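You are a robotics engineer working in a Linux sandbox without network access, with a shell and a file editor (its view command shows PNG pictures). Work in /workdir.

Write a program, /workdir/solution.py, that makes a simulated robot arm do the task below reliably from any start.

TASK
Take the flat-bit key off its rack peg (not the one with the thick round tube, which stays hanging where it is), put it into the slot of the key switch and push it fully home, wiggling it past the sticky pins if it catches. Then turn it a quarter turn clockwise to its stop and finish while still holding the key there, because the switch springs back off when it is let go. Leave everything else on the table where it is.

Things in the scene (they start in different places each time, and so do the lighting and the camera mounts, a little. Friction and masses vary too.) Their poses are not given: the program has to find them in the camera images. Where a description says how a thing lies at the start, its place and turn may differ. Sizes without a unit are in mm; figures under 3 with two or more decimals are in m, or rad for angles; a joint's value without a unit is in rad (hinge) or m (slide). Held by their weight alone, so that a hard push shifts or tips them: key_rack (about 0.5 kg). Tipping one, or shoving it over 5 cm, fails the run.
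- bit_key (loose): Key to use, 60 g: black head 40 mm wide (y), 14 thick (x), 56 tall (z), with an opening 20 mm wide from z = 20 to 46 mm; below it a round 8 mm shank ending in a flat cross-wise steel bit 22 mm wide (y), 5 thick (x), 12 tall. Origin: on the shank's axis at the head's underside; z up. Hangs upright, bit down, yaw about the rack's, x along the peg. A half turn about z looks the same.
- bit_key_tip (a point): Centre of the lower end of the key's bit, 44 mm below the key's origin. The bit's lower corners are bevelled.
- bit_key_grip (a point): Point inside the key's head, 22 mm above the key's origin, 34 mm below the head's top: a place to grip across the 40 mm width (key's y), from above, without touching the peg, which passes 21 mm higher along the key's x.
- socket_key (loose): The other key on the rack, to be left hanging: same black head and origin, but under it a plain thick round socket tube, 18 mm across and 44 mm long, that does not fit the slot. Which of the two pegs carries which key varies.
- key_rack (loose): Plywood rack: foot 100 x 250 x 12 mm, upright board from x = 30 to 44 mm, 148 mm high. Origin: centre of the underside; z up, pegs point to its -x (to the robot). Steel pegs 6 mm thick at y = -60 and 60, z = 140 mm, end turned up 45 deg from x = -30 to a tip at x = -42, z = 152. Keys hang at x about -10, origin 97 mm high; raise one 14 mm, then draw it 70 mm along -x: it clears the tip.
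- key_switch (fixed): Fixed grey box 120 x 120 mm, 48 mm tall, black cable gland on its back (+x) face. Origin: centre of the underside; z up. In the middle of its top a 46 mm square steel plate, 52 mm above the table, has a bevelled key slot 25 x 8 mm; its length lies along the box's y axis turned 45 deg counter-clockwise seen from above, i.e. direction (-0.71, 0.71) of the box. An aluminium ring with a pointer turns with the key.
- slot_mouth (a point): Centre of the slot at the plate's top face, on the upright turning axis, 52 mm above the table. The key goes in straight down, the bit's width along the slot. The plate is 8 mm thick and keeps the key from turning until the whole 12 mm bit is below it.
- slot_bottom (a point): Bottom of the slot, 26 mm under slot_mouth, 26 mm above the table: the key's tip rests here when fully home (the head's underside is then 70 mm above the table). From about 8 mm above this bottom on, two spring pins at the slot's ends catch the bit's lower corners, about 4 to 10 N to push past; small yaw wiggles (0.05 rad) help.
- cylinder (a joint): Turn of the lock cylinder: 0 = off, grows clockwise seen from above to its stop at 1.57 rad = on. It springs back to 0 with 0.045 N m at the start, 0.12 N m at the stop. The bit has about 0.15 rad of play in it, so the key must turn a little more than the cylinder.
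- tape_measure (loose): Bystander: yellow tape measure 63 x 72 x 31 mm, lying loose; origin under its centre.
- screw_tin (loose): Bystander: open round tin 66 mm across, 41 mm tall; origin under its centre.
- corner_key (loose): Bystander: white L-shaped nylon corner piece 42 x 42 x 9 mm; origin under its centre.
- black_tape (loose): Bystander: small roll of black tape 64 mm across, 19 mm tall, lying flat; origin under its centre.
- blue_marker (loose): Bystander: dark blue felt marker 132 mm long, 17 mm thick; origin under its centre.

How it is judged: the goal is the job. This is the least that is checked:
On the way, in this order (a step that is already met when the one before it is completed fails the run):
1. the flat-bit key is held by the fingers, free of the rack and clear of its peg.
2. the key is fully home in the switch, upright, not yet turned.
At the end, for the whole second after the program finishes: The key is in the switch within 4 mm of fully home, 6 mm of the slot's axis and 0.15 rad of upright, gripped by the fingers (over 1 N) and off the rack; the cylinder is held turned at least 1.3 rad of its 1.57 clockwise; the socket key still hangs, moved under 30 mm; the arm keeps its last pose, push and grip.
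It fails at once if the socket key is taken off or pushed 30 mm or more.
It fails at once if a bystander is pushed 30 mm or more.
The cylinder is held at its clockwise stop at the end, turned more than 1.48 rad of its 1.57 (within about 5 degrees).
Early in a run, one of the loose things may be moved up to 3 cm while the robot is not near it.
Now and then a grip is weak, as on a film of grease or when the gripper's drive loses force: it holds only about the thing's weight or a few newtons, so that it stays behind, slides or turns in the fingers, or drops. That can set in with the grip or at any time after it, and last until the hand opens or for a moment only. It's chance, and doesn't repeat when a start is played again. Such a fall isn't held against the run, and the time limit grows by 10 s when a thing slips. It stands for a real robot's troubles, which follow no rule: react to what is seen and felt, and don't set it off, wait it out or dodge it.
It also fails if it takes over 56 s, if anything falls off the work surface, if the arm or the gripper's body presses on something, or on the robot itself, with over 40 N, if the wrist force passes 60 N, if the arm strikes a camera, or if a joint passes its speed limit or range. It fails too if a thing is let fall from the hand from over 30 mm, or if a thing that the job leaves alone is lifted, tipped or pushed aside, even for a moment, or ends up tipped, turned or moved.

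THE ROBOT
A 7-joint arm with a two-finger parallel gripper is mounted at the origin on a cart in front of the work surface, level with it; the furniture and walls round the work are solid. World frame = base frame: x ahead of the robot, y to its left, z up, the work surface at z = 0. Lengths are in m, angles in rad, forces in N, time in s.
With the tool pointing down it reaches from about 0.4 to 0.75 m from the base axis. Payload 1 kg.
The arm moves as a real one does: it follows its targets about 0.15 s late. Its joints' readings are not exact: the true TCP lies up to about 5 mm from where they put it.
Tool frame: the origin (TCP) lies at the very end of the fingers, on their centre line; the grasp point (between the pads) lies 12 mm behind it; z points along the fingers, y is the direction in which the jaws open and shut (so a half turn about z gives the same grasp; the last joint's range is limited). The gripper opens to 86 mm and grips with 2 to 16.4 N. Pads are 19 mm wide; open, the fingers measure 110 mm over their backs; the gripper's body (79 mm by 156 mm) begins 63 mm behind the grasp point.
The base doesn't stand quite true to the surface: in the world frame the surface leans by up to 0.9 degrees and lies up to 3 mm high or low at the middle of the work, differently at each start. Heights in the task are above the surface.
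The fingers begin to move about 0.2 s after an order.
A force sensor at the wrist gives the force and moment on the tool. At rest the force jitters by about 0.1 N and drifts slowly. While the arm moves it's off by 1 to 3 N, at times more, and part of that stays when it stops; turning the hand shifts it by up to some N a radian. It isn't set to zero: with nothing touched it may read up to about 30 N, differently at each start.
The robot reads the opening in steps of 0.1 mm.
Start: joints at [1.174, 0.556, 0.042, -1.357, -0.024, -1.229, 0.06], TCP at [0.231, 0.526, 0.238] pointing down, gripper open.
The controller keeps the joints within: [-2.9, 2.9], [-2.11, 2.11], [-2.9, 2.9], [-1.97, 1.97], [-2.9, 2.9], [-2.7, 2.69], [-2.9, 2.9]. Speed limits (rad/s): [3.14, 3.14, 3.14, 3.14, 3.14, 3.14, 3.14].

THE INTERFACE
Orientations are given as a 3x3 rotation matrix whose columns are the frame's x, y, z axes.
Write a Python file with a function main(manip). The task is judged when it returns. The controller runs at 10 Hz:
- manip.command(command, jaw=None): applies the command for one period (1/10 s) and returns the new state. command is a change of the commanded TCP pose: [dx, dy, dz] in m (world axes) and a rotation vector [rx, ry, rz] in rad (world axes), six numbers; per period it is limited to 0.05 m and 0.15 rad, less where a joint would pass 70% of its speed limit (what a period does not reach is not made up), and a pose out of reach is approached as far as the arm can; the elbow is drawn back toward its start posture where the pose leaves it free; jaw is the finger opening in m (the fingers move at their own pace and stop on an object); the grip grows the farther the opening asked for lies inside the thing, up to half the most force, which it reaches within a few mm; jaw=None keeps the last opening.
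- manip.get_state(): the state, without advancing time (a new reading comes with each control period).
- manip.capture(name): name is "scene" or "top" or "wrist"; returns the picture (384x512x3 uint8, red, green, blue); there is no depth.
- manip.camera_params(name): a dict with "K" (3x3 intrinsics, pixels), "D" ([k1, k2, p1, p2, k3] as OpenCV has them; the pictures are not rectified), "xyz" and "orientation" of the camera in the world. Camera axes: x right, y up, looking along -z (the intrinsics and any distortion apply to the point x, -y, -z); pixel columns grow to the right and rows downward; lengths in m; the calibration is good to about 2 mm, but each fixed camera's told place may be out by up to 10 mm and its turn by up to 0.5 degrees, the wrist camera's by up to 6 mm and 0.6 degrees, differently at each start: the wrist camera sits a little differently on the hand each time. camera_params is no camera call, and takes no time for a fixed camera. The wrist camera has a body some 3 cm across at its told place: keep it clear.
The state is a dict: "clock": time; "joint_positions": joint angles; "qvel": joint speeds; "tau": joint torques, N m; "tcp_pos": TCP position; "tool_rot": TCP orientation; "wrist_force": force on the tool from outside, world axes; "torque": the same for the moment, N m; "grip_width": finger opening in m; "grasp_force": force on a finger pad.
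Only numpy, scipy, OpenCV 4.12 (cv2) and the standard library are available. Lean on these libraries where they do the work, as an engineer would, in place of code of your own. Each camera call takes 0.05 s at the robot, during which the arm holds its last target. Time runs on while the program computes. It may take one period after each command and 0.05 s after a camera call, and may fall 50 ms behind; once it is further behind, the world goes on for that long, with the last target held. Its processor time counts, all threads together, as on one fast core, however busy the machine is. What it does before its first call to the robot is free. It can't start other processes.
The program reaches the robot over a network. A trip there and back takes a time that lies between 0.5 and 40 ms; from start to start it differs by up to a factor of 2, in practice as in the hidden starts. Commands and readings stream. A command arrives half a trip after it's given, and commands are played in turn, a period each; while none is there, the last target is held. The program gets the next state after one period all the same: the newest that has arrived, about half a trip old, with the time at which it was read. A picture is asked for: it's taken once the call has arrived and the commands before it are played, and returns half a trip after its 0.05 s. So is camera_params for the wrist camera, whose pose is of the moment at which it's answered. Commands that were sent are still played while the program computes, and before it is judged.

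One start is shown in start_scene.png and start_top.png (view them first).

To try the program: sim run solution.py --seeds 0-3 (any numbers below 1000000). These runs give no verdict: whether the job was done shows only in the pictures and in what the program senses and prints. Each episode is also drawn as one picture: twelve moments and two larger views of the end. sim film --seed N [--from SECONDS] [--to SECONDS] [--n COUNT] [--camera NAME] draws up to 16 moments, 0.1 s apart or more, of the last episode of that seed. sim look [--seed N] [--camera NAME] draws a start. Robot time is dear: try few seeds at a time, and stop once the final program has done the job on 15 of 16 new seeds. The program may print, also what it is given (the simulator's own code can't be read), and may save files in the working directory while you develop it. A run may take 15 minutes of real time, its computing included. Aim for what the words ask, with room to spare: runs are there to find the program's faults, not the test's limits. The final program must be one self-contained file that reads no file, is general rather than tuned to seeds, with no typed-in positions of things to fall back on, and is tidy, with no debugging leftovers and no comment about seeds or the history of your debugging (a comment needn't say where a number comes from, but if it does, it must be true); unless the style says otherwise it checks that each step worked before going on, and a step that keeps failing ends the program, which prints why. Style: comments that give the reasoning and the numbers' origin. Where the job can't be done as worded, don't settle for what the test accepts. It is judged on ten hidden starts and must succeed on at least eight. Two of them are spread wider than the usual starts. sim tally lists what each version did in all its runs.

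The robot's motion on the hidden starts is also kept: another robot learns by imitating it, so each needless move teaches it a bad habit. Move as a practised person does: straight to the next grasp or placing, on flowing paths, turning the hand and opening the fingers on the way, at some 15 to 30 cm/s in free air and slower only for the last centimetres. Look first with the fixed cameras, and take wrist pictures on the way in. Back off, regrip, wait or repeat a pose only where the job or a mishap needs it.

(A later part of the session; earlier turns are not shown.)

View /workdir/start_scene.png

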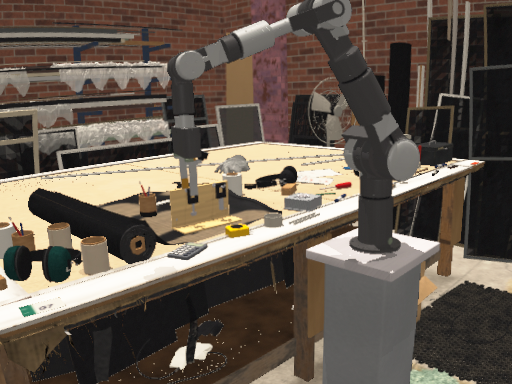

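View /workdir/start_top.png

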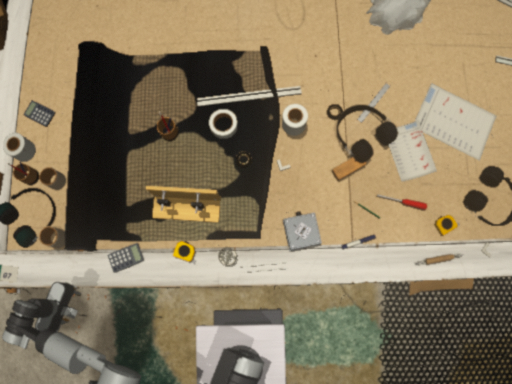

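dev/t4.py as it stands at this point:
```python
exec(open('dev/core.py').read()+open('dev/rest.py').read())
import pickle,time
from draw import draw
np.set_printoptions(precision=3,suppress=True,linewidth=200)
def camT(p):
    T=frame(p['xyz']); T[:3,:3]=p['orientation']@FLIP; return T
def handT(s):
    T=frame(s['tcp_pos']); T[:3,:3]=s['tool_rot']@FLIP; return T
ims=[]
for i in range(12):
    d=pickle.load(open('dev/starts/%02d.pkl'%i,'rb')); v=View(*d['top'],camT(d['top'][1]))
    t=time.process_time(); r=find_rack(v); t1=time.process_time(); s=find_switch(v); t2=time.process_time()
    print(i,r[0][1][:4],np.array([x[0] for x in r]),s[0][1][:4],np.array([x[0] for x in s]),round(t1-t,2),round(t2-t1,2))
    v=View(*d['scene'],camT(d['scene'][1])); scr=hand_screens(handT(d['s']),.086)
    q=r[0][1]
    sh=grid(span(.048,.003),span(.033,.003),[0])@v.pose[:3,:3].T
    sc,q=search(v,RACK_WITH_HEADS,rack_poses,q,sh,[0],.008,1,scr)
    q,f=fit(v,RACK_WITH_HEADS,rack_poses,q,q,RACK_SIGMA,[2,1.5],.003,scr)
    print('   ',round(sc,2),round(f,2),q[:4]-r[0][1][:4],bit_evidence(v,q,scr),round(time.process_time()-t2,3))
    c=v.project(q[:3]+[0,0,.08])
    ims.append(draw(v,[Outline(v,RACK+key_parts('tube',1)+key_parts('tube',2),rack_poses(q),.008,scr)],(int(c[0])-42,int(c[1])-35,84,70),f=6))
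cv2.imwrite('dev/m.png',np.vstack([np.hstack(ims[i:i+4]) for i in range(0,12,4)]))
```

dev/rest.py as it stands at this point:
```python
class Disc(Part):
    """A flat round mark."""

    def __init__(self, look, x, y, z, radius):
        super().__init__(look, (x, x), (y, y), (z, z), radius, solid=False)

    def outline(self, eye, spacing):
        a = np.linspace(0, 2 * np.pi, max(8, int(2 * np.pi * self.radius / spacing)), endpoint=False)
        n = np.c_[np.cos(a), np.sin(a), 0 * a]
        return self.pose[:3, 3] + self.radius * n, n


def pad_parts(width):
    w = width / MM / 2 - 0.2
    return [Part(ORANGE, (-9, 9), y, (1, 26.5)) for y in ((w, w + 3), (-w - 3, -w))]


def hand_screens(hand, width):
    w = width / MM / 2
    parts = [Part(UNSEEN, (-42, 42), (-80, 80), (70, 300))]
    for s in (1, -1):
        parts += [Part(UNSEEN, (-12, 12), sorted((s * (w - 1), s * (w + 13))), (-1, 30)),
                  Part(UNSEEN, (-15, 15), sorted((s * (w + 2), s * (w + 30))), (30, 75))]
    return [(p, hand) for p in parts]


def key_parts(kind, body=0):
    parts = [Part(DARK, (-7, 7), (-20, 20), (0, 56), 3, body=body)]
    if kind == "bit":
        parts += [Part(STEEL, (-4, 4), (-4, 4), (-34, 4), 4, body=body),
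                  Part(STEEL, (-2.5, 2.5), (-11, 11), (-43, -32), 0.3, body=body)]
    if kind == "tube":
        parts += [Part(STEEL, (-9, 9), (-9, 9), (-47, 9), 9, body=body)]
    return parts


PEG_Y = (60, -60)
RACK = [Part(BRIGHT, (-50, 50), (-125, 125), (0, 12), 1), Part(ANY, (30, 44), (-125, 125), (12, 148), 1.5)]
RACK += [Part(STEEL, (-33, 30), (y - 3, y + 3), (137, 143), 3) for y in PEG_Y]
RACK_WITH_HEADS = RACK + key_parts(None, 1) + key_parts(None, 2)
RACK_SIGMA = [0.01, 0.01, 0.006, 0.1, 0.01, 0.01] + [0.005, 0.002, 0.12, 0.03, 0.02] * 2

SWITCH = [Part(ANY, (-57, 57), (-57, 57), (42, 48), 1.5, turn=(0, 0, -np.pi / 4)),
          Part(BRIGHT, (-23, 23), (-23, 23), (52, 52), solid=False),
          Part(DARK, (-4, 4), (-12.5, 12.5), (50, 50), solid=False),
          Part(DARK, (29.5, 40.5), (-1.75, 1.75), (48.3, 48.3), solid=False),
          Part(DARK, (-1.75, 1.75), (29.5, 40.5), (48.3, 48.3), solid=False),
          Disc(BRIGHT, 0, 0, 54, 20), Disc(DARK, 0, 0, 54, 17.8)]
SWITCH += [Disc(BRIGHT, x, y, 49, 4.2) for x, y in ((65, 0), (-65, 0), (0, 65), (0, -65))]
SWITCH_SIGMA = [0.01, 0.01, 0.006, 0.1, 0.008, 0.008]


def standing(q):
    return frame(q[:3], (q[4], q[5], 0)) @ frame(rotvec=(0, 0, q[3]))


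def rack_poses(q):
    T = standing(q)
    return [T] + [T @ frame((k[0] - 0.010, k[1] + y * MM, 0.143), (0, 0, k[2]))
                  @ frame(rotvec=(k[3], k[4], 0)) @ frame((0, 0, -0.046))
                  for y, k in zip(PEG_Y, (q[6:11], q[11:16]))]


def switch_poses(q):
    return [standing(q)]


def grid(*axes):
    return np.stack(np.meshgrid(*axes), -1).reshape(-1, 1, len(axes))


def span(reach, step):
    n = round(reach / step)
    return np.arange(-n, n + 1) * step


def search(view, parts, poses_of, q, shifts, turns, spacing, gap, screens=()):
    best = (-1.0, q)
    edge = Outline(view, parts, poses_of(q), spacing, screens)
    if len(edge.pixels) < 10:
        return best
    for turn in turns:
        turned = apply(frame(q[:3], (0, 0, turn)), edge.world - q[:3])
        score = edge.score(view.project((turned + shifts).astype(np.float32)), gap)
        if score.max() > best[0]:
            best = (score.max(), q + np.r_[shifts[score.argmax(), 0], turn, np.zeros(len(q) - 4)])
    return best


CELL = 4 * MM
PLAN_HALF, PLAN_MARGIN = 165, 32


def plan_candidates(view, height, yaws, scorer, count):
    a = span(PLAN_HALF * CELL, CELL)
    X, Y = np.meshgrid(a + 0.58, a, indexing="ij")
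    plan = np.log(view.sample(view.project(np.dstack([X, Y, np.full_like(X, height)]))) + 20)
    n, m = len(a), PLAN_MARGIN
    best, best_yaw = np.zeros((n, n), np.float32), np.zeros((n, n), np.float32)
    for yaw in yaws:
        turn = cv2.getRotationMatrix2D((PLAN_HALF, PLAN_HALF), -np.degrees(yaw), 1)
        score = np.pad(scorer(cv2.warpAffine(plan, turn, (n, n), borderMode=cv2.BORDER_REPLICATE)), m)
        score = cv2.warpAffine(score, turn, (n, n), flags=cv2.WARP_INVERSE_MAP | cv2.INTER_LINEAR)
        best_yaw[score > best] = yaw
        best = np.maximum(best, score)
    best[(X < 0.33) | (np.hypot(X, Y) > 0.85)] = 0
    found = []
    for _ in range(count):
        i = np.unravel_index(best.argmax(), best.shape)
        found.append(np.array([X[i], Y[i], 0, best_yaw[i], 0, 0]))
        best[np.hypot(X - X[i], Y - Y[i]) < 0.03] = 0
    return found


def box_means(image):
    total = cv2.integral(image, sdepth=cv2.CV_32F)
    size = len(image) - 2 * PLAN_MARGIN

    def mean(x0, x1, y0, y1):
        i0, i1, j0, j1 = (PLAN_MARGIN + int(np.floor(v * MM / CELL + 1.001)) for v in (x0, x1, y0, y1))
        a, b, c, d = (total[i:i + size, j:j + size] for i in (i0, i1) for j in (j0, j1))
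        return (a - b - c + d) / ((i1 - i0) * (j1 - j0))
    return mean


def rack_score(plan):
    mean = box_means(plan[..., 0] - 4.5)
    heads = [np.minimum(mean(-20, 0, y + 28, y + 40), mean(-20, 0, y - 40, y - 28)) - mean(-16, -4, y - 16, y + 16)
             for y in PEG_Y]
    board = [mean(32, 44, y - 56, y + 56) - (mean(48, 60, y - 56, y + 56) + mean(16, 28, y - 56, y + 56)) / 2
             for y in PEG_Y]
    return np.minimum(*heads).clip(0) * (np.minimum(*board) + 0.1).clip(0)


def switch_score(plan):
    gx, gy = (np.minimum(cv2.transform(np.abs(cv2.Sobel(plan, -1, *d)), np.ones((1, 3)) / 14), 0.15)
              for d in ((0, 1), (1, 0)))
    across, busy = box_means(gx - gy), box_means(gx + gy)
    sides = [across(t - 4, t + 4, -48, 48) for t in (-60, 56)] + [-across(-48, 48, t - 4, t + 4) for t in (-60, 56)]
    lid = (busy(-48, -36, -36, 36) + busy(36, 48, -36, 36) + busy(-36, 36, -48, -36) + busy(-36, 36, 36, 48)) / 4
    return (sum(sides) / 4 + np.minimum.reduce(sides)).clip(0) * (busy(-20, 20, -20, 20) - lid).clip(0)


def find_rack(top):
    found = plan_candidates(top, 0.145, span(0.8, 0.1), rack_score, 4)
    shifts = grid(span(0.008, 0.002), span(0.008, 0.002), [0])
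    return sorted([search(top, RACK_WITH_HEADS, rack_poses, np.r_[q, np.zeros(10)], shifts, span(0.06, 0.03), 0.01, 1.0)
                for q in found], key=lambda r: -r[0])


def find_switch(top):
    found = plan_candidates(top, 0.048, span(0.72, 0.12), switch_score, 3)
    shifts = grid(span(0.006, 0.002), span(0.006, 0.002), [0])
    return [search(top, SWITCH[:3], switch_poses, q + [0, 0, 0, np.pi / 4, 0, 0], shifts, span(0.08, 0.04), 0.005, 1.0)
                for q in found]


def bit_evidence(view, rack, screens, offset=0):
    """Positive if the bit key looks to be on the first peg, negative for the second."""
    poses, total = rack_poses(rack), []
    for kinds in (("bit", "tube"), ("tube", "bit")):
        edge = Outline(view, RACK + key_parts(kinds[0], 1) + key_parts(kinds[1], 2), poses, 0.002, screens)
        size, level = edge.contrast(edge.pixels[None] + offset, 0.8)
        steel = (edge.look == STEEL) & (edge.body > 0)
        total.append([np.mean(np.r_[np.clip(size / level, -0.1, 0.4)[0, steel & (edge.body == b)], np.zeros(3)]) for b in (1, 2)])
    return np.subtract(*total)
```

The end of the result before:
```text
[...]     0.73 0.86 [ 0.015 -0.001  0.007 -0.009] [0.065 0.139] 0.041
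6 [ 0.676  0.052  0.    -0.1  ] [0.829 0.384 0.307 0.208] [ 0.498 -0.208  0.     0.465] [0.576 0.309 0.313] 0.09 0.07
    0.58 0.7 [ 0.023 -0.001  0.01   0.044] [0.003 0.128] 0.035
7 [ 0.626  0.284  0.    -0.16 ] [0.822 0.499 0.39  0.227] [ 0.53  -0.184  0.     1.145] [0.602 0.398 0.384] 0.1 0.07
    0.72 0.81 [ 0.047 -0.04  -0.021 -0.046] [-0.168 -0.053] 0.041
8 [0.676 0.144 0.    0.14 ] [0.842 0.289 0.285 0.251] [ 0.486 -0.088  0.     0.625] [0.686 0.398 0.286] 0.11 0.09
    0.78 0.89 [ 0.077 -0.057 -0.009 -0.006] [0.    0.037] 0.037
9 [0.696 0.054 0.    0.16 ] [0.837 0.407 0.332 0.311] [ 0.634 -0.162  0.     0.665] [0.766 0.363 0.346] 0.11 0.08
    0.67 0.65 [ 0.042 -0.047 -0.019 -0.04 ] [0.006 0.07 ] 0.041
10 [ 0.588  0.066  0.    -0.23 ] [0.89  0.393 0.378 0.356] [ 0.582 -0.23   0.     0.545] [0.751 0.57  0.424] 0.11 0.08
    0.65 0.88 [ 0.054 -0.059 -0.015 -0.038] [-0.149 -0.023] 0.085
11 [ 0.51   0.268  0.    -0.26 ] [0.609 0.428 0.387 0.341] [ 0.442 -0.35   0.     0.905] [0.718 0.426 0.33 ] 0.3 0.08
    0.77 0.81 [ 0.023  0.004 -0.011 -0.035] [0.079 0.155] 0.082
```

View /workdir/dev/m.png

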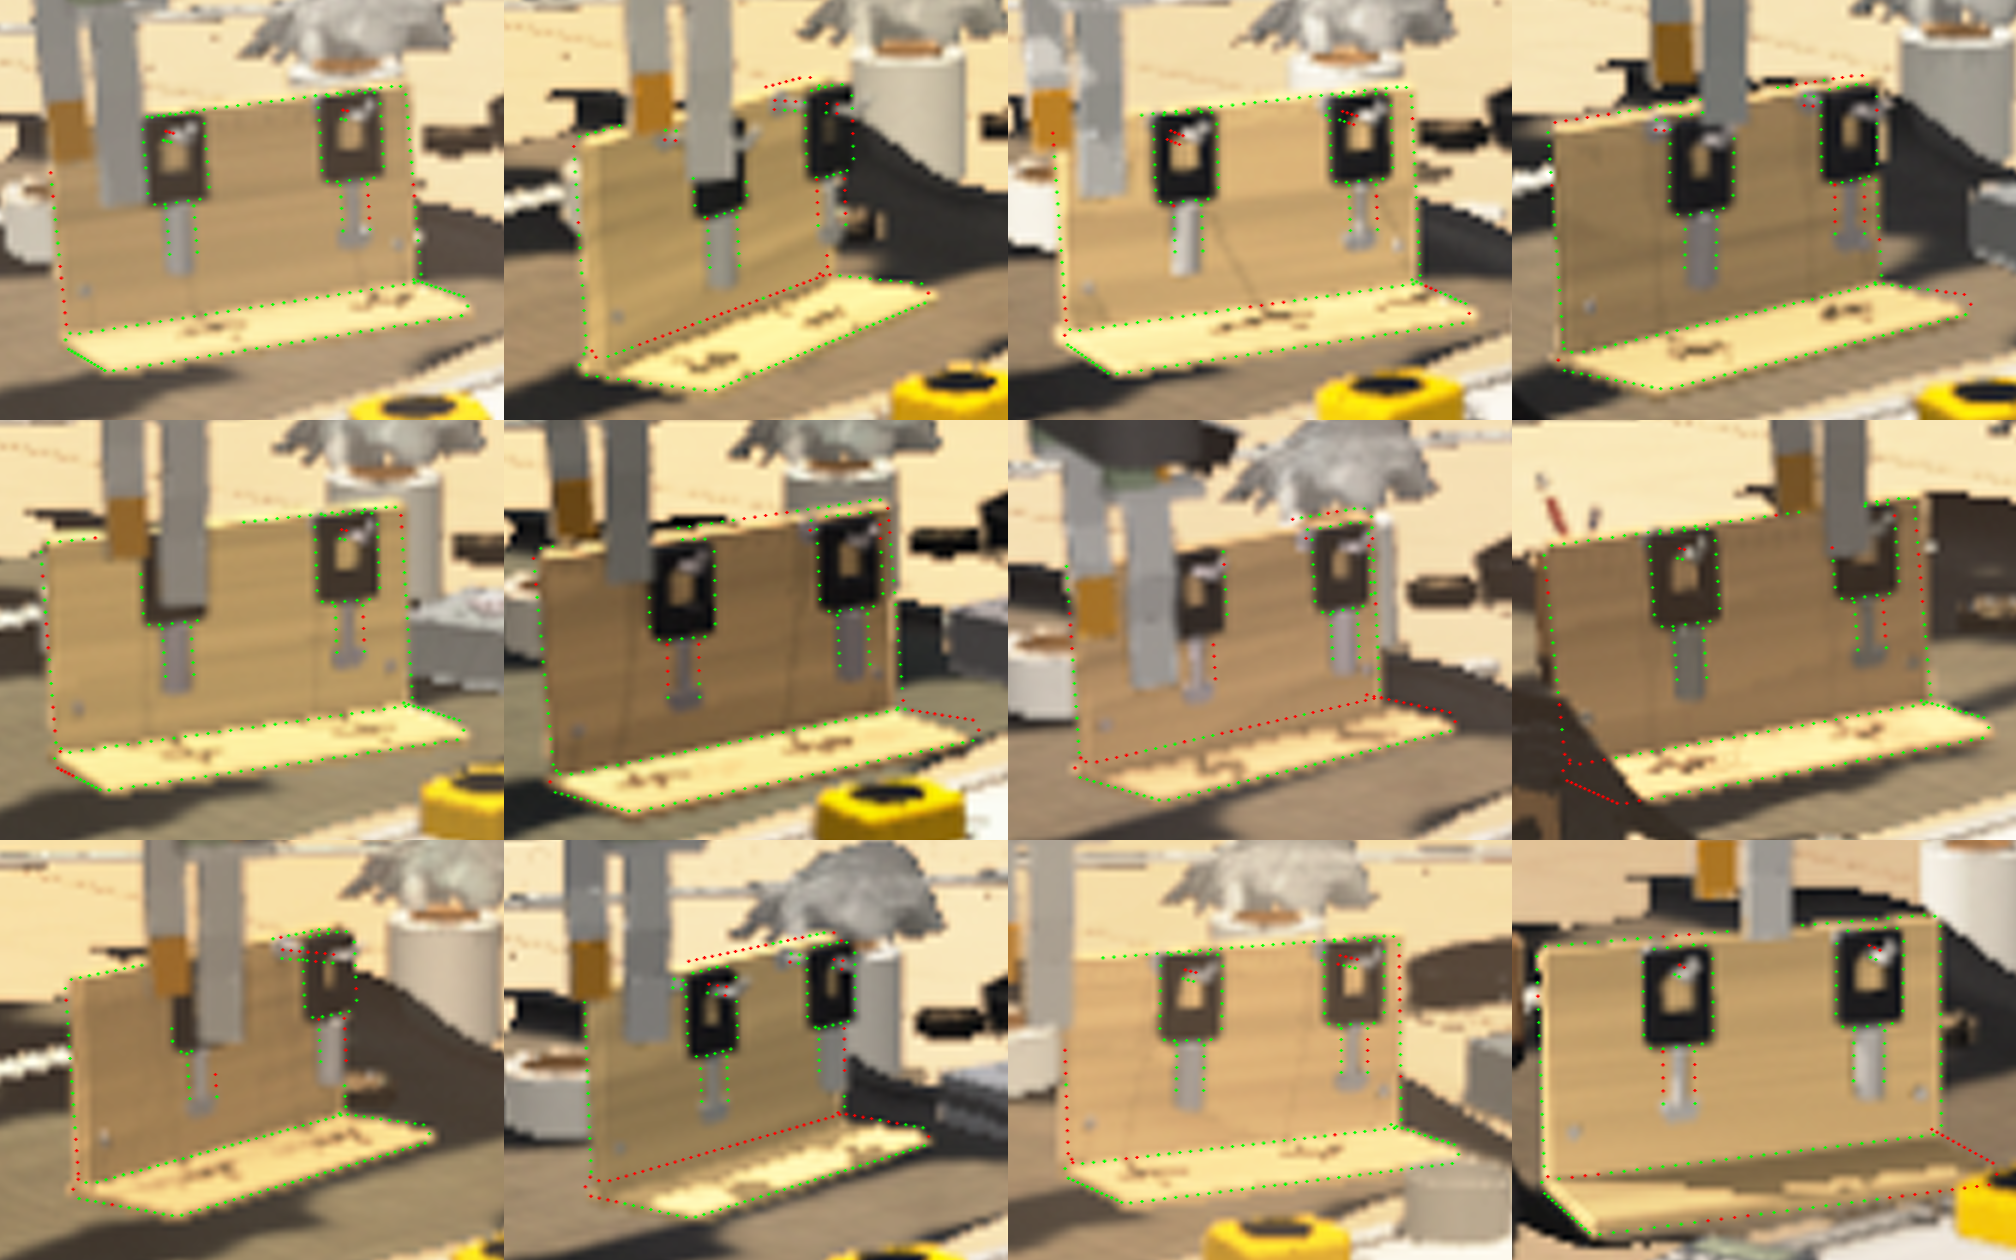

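```bash
cd /workdir; python3 - <<'E'
s=open('dev/rest.py').read()
s=s.replace("""    return sorted([search(top, RACK_WITH_HEADS, rack_poses, np.r_[q, np.zeros(10)], shifts, span(0.06, 0.03), 0.01, 1.0)
                for q in found], key=lambda r: -r[0])""","""    return max((search(top, RACK_WITH_HEADS, rack_poses, np.r_[q, np.zeros(10)], shifts, span(0.06, 0.03), 0.01, 1.0)
                for q in found), key=lambda r: r[0])""")
s=s.replace("""    return [search(top, SWITCH[:3], switch_poses, q + [0, 0, 0, np.pi / 4, 0, 0], shifts, span(0.08, 0.04), 0.005, 1.0)
                for q in found]""","""    return max((search(top, SWITCH[:3], switch_poses, q + [0, 0, 0, np.pi / 4, 0, 0], shifts, span(0.08, 0.04), 0.005, 1.0)
                for q in found), key=lambda r: r[0])""")
s=s.replace("return np.subtract(*total)","return float(np.sum(np.subtract(*total)))")
open('dev/rest.py','w').write(s)
E
cat > dev/task.py <<'E'

cv2.setNumThreads(1)
DT, LAG = 0.1, 0.16
SMOOTHING = np.array([1, 2, 3, 2, 1]) / 9


def to_matrix(pose):
    T = frame(pose[:3])
    T[:3, :3] = Rotation.from_euler("ZYX", pose[3:]).as_matrix()
    return T


def to_pose(T):
    return np.r_[T[:3, 3], Rotation.from_matrix(T[:3, :3]).as_euler("ZYX")]


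def camera_pose(params):
    T = frame(params["xyz"])
    T[:3, :3] = params["orientation"] @ FLIP
    return T


def interpolate(track, time):
    times, poses = zip(*track)
    return np.array([np.interp(time, times, column) for column in np.transpose(poses)])


class Arm:
    def __init__(self, manip):
        self.manip = manip
        self.seen, self.asked = deque(maxlen=8), deque(maxlen=8)
        self.read(manip.get_state())
        self.sent, self.trim = self.pose.copy(), np.zeros(6)
        self.jaw, self.trimming = None, np.ones(6)
        self.halt(self.pose)
        self.asked.append((self.clock, self.ref))

    def read(self, state):
        self.state, self.clock = state, state["clock"]
        self.hand = frame(state["tcp_pos"])
        self.hand[:3, :3] = state["tool_rot"] @ FLIP
        self.pose = to_pose(self.hand)
        self.force, self.torque = np.array(state["wrist_force"]), np.array(state["torque"])
        self.width, self.squeeze = state["grip_width"], state["grasp_force"]
        self.seen.append((self.clock, self.pose))

    def halt(self, pose):
        self.lead, self.ref = pose.copy(), pose.copy()
        self.window = deque([self.ref] * len(SMOOTHING), maxlen=len(SMOOTHING))

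    def tick(self):
        self.window.append(self.lead.copy())
        before, self.ref = self.ref, SMOOTHING @ np.array(self.window)
        target = self.ref + self.trim
        turn = Rotation.from_euler("ZYX", target[3:]) * Rotation.from_euler("ZYX", self.sent[3:]).inv()
        self.asked.append((self.clock, before))
        self.read(self.manip.command(np.r_[target[:3] - self.sent[:3], turn.as_rotvec()], self.jaw))
        self.sent = target
        self.asked.append((self.clock, self.ref))
        due = interpolate(self.asked, self.clock - LAG)
        rate = (self.ref - interpolate(self.asked, self.clock - 0.3)) / 0.3
        gain = 0.35 / (1 + (rate / [0.03, 0.03, 0.03, 0.15, 0.15, 0.15]) ** 2 + (rate[:3] @ rate[:3]) / 0.1 ** 2)
        self.trim += self.trimming * gain * (due - self.pose)
        NOTE(ref=self.ref, trim=self.trim.copy())

    def advance(self, goal, speed, spin=1.0):
        gap = goal - self.lead
        time = max(np.linalg.norm(gap[:3]) / speed, np.linalg.norm(gap[3:]) / spin, DT)
        self.lead = self.lead + gap * DT / time
        self.tick()
        return time <= DT

    def move(self, goal, speed, spin=1.0):
        while not self.advance(goal, speed, spin):
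            pass

    def settle(self, within, ticks=10):
        for _ in range(ticks):
            if np.linalg.norm(self.pose[:3] - self.lead[:3]) < within and abs(self.pose[3] - self.lead[3]) < 0.03:
                return
            self.tick()


GRIP_Z = 0.012
HELD_SIGMA = [0.003, 0.001, 0.005, 0.02, 0.02, 0.05]
OPEN, SHUT = 0.066, 0.025


class Job:
    def __init__(self, manip):
        self.manip = manip
        top, scene = (View(manip.capture(n), p, camera_pose(p)) for n in ("top", "scene") for p in [manip.camera_params(n)])
        score, self.rack = find_rack(top)
        score2, self.switch = find_switch(top)
        self.lens = manip.camera_params("wrist")
        self.arm = Arm(manip)
        self.mount = np.linalg.inv(self.arm.hand) @ camera_pose(self.lens)
        self.calibrate()
        screens = hand_screens(self.arm.hand, self.arm.width)
        shifts = grid(span(0.048, 0.003), span(0.033, 0.003), [0]) @ scene.pose[:3, :3].T
        _, q = search(scene, RACK_WITH_HEADS, rack_poses, self.rack, shifts, [0], 0.008, 1.0, screens)
        q, _ = fit(scene, RACK_WITH_HEADS, rack_poses, q, q, RACK_SIGMA, (2, 1.5), 0.003, screens)
        self.evidence = bit_evidence(scene, q, screens)
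        self.log("top", score, self.rack[:4], score2, self.switch[:4], self.evidence)
        self.held = np.array([0, 0, -GRIP_Z, 0, 0, 0])

    def log(self, *a):
        np.set_printoptions(precision=4, suppress=True, linewidth=220)
        print("%.2f" % self.arm.clock, *[round(x, 3) if isinstance(x, float) else x for x in a])

    def calibrate(self):
        view = View(self.manip.capture("wrist"), self.lens, self.mount)
        pads = pad_parts(self.arm.width)
        shifts = grid(span(0.012, 0.001), span(0.012, 0.001), [0]) @ self.mount[:3, :3].T
        _, q = search(view, pads, switch_poses, np.zeros(6), shifts, [0], 0.002, 1.5)
        q, found = fit(view, pads, switch_poses, q, np.zeros(6), [0.004] * 3 + [0.003] * 3, (5, 3, 2, 1.5), 0.001)
        self.mount = np.linalg.inv(standing(q)) @ self.mount
        self.log("mount", q, found)

    def look(self):
        image = self.manip.capture("wrist")
        self.arm.read(self.manip.get_state())
        self.hand = to_matrix(interpolate(self.arm.seen, self.arm.clock - 0.06))
        view = View(image, self.lens, self.hand @ self.mount)
        NOTE(view=view.pose, hand=self.hand, width=self.arm.width)
        return view, hand_screens(self.hand, self.arm.width)

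    def sees(self, points, margin):
        view = View(np.zeros((384, 512, 1), np.uint8), self.lens, self.arm.hand @ self.mount)
        return view.contains(view.project(points), margin).all()

    @property
    def peg(self):
        return 0 if self.evidence > 0 else 1

    def see_rack(self, wide):
        view, screens = self.look()
        q = self.rack
        if wide:
            _, q = search(view, RACK_WITH_HEADS, rack_poses, q, grid(span(0.055, 0.005), span(0.055, 0.005), [0]), span(0.06, 0.06), 0.016, 3.0, screens)
            _, q = search(view, RACK_WITH_HEADS, rack_poses, q, grid(span(0.006, 0.003), span(0.006, 0.003), span(0.012, 0.004)), span(0.04, 0.04), 0.012, 2.0, screens)
        prior = np.r_[q[:4], np.zeros(12)]
        self.rack, found = fit(view, RACK_WITH_HEADS, rack_poses, q, prior, RACK_SIGMA, (5, 3, 2), 0.004, screens)
        ev = bit_evidence(view, self.rack, screens)
        self.evidence += ev
        self.log("rack", self.rack * 1e3, found, ev)
        NOTE(rack=self.rack)

    def grasp_pose(self, above=0.0):
        key = rack_poses(self.rack)[1 + self.peg]
        return np.r_[apply(key, (0, 0, GRIP_Z)) + above * UP, to_pose(key)[3], 0, 0]

    def see_held(self, view, screens):
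        poses = lambda q: [self.hand @ standing(q)]
        self.held, found = fit(view, key_parts("bit"), poses, self.held, self.held, HELD_SIGMA, (8, 4, 2), 0.002, screens)
        self.log("held", self.held * 1e3, found, self.arm.width, self.arm.squeeze)
        NOTE(held=self.held)

    def see_switch(self, view, screens, wide):
        q = self.switch
        screens = screens + [(p, self.hand @ standing(self.held)) for p in key_parts("bit")]
        if wide:
            _, q = search(view, SWITCH, switch_poses, q, grid(span(0.033, 0.003), span(0.033, 0.003), [0]), span(0.06, 0.06), 0.008, 2.0, screens)
        self.switch, found = fit(view, SWITCH, switch_poses, q, np.r_[q[:4], 0, 0], SWITCH_SIGMA, (4, 2.5, 1.5), 0.003, screens)
        self.log("switch", self.switch * 1e3, found)
        NOTE(switch=self.switch)

    def slot_pose(self, above):
        yaw = self.switch[3] - self.held[3]
        tip = apply(frame(rotvec=(0, 0, yaw)) @ standing(self.held), (0, 0, -0.044))
        return np.r_[apply(standing(self.switch), (0, 0, 0.052)) + above * UP - tip, yaw, 0, 0]

    def run(self):
        arm = self.arm
        arm.jaw = OPEN
        looked = False
        while True:
            hover = self.grasp_pose(0.08)
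            left = np.linalg.norm(hover[:2] - arm.lead[:2])
            there = arm.advance(hover, np.clip(left * 2.5, 0.12, 0.28))
            if not looked and np.linalg.norm(hover[:2] - arm.pose[:2]) < 0.12:
                self.see_rack(True)
                looked = True
            elif there and looked:
                break
        looked = False
        while not arm.advance(self.grasp_pose(), 0.11) or not looked:
            if not looked and arm.pose[2] < self.grasp_pose()[2] + 0.065:
                self.see_rack(False)
                looked = True
        arm.settle(0.002)
        arm.jaw = SHUT
        for _ in range(12):
            arm.tick()
            if arm.squeeze > 5 and arm.width < 0.043:
                break
        self.log("grip", arm.width, arm.squeeze, (arm.pose - arm.lead) * 1e3)
        out = -standing(self.rack)[:3, 0]
        raised = arm.lead + np.r_[0.016 * UP, 0, 0, 0]
        arm.move(raised, 0.06)
        arm.tick()
        arm.tick()
        self.see_held(*self.look())
        arm.move(raised + np.r_[0.06 * out, 0, 0, 0], 0.1)
        rack = standing(self.rack)
        via = np.r_[apply(rack, (-0.095, -0.11, 0.15)), self.rack[3] + 0.2, 0, 0]
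        arm.move(via, 0.22)
        looked = False
        while True:
            hover = self.slot_pose(0.03)
            left = np.linalg.norm(hover[:2] - arm.lead[:2])
            there = arm.advance(hover, np.clip(left * 2.5, 0.1, 0.25))
            if not looked and np.linalg.norm(hover[:2] - arm.pose[:2]) < 0.06:
                view, screens = self.look()
                self.see_held(view, screens)
                self.see_switch(view, screens, True)
                looked = True
            elif there and looked:
                break
        arm.move(self.slot_pose(0.01), 0.06)
        arm.settle(0.004)
        view, screens = self.look()
        self.see_held(view, screens)
        self.see_switch(view, screens, False)
        arm.move(self.slot_pose(0.005), 0.03)
        arm.settle(0.001)
        f0 = arm.force.copy()
        self.log("go", (arm.pose - arm.lead) * 1e3)
        arm.trimming[2] = 0
        n = 0
        for k in range(40):
            arm.advance(self.slot_pose(-0.036), 0.02)
            self.log((arm.pose - self.slot_pose(0)) * 1e3, (arm.ref - self.slot_pose(0))[2] * 1e3, (arm.force - f0).round(1), arm.width, arm.squeeze)
            if arm.force[2] - f0[2] > 14:
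                break
        arm.halt(arm.ref)
        view, screens = self.look()
        self.see_held(view, screens)
        self.see_switch(view, screens, False)
        arm.lead[2] = arm.pose[2] - 0.001
        arm.trimming[:] = [1, 1, 0, 0, 1, 1]
        t0 = arm.torque.copy()
        goal = arm.lead - [0, 0, 0, 1.9, 0, 0]
        for k in range(32):
            arm.advance(goal, 0.1, 0.9 if k < 16 else 0.4)
            self.log((arm.pose - self.slot_pose(0)) * 1e3, (arm.ref - self.slot_pose(0))[3], (arm.force - f0).round(1), (arm.torque - t0).round(3), round(arm.width, 4), arm.squeeze)
        view, screens = self.look()
        self.see_held(view, screens)
        self.see_switch(view, screens, False)


def main(manip):
    Job(manip).run()
E
cat > dev/rec.py <<'E'

import pickle as _pk, os as _os
_LOG = []
def NOTE(**k): _LOG.append(('note', k))
class _Rec:
    def __init__(s, m): s.m = m
    def command(s, c, jaw=None):
        r = s.m.command(c, jaw); _LOG.append(('cmd', np.array(c), jaw, r)); return r
    def get_state(s):
        r = s.m.get_state(); _LOG.append(('state', r)); return r
    def capture(s, n):
        r = s.m.capture(n); _LOG.append(('img', n, r)); return r
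    def camera_params(s, n):
        r = s.m.camera_params(n); _LOG.append(('par', n, r)); return r
_main = main
def main(m):
    try: _main(_Rec(m))
    finally: _pk.dump(_LOG, open('dev/last.pkl', 'wb'))
E
cat > dev/go.sh <<'E'
#!/bin/bash
# usage: go.sh tag seeds...
cd /workdir; tag=$1; shift; mkdir -p dev/runs
(echo "from collections import deque"; cat dev/core.py dev/rest.py dev/task.py dev/rec.py) > dev/prog.py
for s in "$@"; do sim run dev/prog.py --seeds $s | tee dev/runs/${tag}_$s.txt; mv dev/last.pkl dev/runs/${tag}_$s.pkl; done
E
chmod +x dev/go.sh; dev/go.sh a 0
```

```text
seed 0: ran (15.39 s, 0.12 s of it while the program computed)
  peaks (forces smoothed over 0.04 s; joint_speed as a share of its limit): {'wrist_N': 19.58, 'joint_speed': 0.41}
  printed:
    0.27 mount [-0.0029 -0.0017  0.0035  0.0042  0.011   0.0009] 0.989
    0.27 top 0.87797487 [ 0.622  0.112  0.    -0.3  ] 0.6149097 [ 0.564  -0.222   0.      1.0254] -0.145
    2.49 rack [ 612.2063  111.355     1.1646 -292.3508    2.1222   -0.6197    2.0024   -0.0209   -5.1319    1.0234   -0.4628    0.2988   -0.6705   -2.0728   -1.4746    2.9004] 0.809 -0.482
    3.46 rack [ 613.4296  110.5762    0.8261 -296.9009   -2.6163    7.5841    0.4424    0.0962   18.5469   -3.8423  -14.5644   -0.5626   -2.2414    0.3678    6.1842    2.5477] 0.726 -0.559
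    4.66 grip 0.04 8.191 [-0.8017  0.0206 -1.6977  0.0254  2.7383 -0.9355]
    5.22 held [ 1.0242 -0.0069 -8.9711 -1.2504  1.1903 -8.7211] 0.661 0.04 8.191
    7.59 held [ 1.0453 -0.0072 -8.9988 -2.0084  0.8507 -8.6863] 0.274 0.04 8.19
    7.59 switch [ 555.6051 -224.417    -0.8338 1025.0506  -13.6546   -2.6581] 0.947
    8.56 held [  1.361   -0.1868  -9.1625  -3.115   -1.9134 -86.3593] 0.302 0.04 8.191
    8.56 switch [ 557.7657 -221.9756    2.2888 1034.2287   24.116   -20.6288] 0.827
    9.76 go [ 1.7105 -0.8738  1.6673 -0.3392 -0.8993 -4.2309]
    9.86 [ 1.3837 -0.7029  5.6504 -0.3622 -0.6442 -2.1238] 4.778 [-0.4  0.2  0.1] 0.04 8.191
    9.96 [ 0.8683 -0.4174  4.7537 -0.2743 -0.3241 -0.2362] 4.111 [-0.3  0.   0.1] 0.04 8.191
    10.06 [ 0.3379 -0.1638  4.0768 -0.2187  0.0749  1.2576] 2.778 [0.1 0.7 0.1] 0.04 8.191
    10.16 [-0.2151 -0.004   3.3206 -0.1441  0.6414  2.7418] 1.0 [-0.2  0.8  0. ] 0.04 8.191
    10.26 [ 0.6401 -0.2859  2.1661 -0.1749  0.0558 -0.0183] -1.0 [-0.4  0.3 -0.2] 0.04 8.191
    10.36 [ 1.375  -0.5168  0.7096 -0.2169 -0.4468 -2.2821] -3.0 [-0.1 -0.2  0.1] 0.04 8.191
    10.46 [ 1.8197 -0.7073 -1.006  -0.1675 -0.768  -4.0666] -5.0 [ 0.3  0.4 -0.1] 0.04 8.191
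    10.56 [ 0.5502 -0.2242 -3.5227 -0.0133 -0.1951 -1.5385] -7.0 [-0.2  0.7  5.7] 0.04 8.19
    10.66 [ 0.6768 -0.3155 -3.5785  0.2617  0.1649 -2.8658] -9.0 [-0.6  1.1  9.4] 0.04 8.2
    10.76 [ 0.6882 -0.3585 -3.7305  0.3211  0.5432 -3.2741] -11.0 [-2.1  2.  14.7] 0.04 8.209
    10.82 held [  1.0119  -0.2761  -9.8848  -1.0118  -3.7835 -84.6646] 0.254 0.04 8.216
    10.82 switch [ 559.0311 -219.9148    3.1406 1029.8569   69.5137  -36.4272] 0.82
    10.92 [ 0.6674 -0.9639 -5.5857  6.4035  0.9524 -4.9635] -0.004 [-2.1  2.6 19.5] [-0.018 -0.025  0.01 ] 0.04 8.233
    11.02 [ 0.5825 -1.006  -5.5651  2.0009  0.6019 -5.4365] -0.034 [-1.8  2.2 19.1] [-0.099 -0.158  0.007] 0.04 8.219
    11.12 [  0.0524  -0.7832  -5.7479 -20.4414  -0.1841  -5.3731] -0.094 [-1.7  1.  16.6] [-0.289 -0.355  0.031] 0.04 8.201
    11.22 [  0.0294  -1.235   -5.496  -66.6998  -1.1053  -6.0725] -0.174 [ 0.1  0.5 10.7] [-0.67  -0.817  0.015] 0.04 8.193
    11.32 [  -0.943    -0.8672   -5.3663 -134.6901   -1.646    -2.3062] -0.264 [ 0.8 -1.2  8.6] [-0.799 -0.893  0.015] 0.04 8.191
    11.42 [  -1.9539   -0.0367   -5.3315 -216.619    -1.7998    2.3546] -0.354 [ 1.2 -1.6  6.2] [-0.787 -0.851  0.016] 0.04 8.191
    11.52 [  -2.3994    0.5291   -5.3305 -304.0705   -1.4817    5.2218] -0.444 [ 1.  -0.6  6.7] [-0.758 -0.773  0.024] 0.04 8.191
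    11.62 [  -2.409     0.9347   -5.3135 -393.2832   -1.0034    6.5485] -0.534 [ 0.4 -0.7  8. ] [-0.713 -0.658  0.029] 0.04 8.192
    11.72 [  -2.1555    1.187    -5.3104 -482.9512   -0.4681    6.6887] -0.624 [ 0.7 -0.7  8.6] [-0.636 -0.582  0.038] 0.04 8.193
    11.82 [  -1.721     1.2449   -5.3264 -572.6961   -0.028     5.88  ] -0.714 [-0.1 -0.4  8.9] [-0.582 -0.498  0.042] 0.04 8.194
    11.92 [  -1.1505    1.0284   -5.2892 -662.4669    0.0398    4.2024] -0.804 [1.5 0.  9.5] [-0.551 -0.469  0.052] 0.04 8.195
    12.02 [  -0.5782    0.6297   -5.2877 -752.3173   -0.269     2.3548] -0.894 [ 0.6 -0.7  8.3] [-0.576 -0.457  0.075] 0.04 8.195
    12.12 [  -0.085     0.209    -5.2589 -842.2198   -0.8546    0.7688] -0.984 [ 1.2 -0.3  9.1] [-0.568 -0.47   0.078] 0.04 8.195
    12.22 [   0.2044   -0.1933   -5.2758 -932.1183   -1.4002   -0.2671] -1.074 [ 1.  -0.7  9.3] [-0.588 -0.472  0.103] 0.04 8.195
    12.32 [    0.3928    -0.5069    -5.2403 -1022.101     -2.0226    -0.7527] -1.164 [ 1.6 -0.2  8.4] [-0.614 -0.513  0.115] 0.04 8.194
    12.42 [    0.4086    -0.7143    -5.2194 -1112.0834    -2.3918    -0.7654] -1.254 [0.6 0.1 8.3] [-0.662 -0.522  0.125] 0.04 8.194
    12.52 [    0.2659    -0.8206    -5.214  -1201.6008    -2.4135    -0.3765] -1.338 [ 1.5 -0.2  8. ] [-0.691 -0.548  0.137] 0.04 8.194
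    12.62 [    0.1097    -0.8533    -5.2062 -1287.4053    -2.2685     0.0905] -1.411 [ 1.4 -1.1  8.9] [-0.731 -0.536  0.151] 0.04 8.194
    12.72 [   -0.089     -0.7916    -5.1793 -1364.7066    -1.8723     0.5696] -1.468 [ 1.4 -2.   8. ] [-0.736 -0.547  0.164] 0.04 8.194
    12.82 [   -0.3128    -0.6874    -5.1854 -1429.1478    -1.2955     0.856 ] -1.514 [ 1.5 -2.1  8. ] [-0.764 -0.534  0.165] 0.04 8.195
    12.92 [   -0.5039    -0.5812    -5.1862 -1481.617     -0.7249     0.9503] -1.554 [ 1.7 -2.5  7.9] [-0.787 -0.522  0.174] 0.04 8.195
    13.02 [   -0.6172    -0.4596    -5.1539 -1526.3046    -0.2845     1.0068] -1.594 [ 2.3 -2.9  7.9] [-0.784 -0.511  0.177] 0.04 8.195
    13.12 [   -0.7369    -0.3467    -5.1654 -1567.7569     0.2144     0.9438] -1.634 [ 1.4 -1.9  8.4] [-0.778 -0.49   0.183] 0.04 8.195
    13.22 [   -0.817     -0.2431    -5.1789 -1608.1697     0.5995     0.8359] -1.674 [ 1.5 -2.5  8.4] [-0.784 -0.482  0.189] 0.04 8.195
    13.32 [   -0.8425    -0.1703    -5.1483 -1648.3544     0.793      0.7041] -1.714 [ 1.6 -2.8  8.4] [-0.763 -0.43   0.196] 0.04 8.195
    13.42 [   -0.8704    -0.1133    -5.1799 -1688.421      0.9799     0.5606] -1.754 [ 1.4 -1.8  8.6] [-0.743 -0.393  0.202] 0.04 8.195
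    13.52 [   -0.8248    -0.0598    -5.1542 -1728.3903     0.9745     0.5139] -1.794 [ 0.9 -1.6  8.6] [-0.726 -0.373  0.204] 0.04 8.195
    13.62 [   -0.7746    -0.027     -5.1645 -1768.1844     0.9301     0.453 ] -1.831 [ 1.  -2.3  7.9] [-0.742 -0.352  0.209] 0.04 8.195
    13.72 [   -0.732     -0.042     -5.1414 -1806.3386     0.836      0.3914] -1.862 [ 1.  -2.2  8.3] [-0.727 -0.348  0.214] 0.04 8.195
    13.82 [   -0.7051    -0.0235    -5.1568 -1840.2286     0.8297     0.4467] -1.882 [ 1.  -3.   8.5] [-0.706 -0.358  0.231] 0.04 8.195
    13.92 [   -0.6904    -0.0234    -5.1432 -1866.7336     0.812      0.435 ] -1.891 [ 0.6 -2.8  8.5] [-0.713 -0.351  0.219] 0.04 8.195
    14.02 [   -0.6477    -0.0306    -5.1503 -1882.5049     0.6152    -0.8527] -1.894 [ 0.9 -2.3  9.2] [-0.637 -0.348  0.226] 0.04 8.196
    14.08 held [  1.0423  -0.4098  -9.6424   1.5514  -4.2512 -90.1544] 0.262 0.04 8.194
    14.08 switch [ 556.1919 -224.834     0.5063 1032.4667   -5.2844    6.2858] 0.897
seed 0 drawn, picture: /workdir/pics/film_16_0.png
1 run
```

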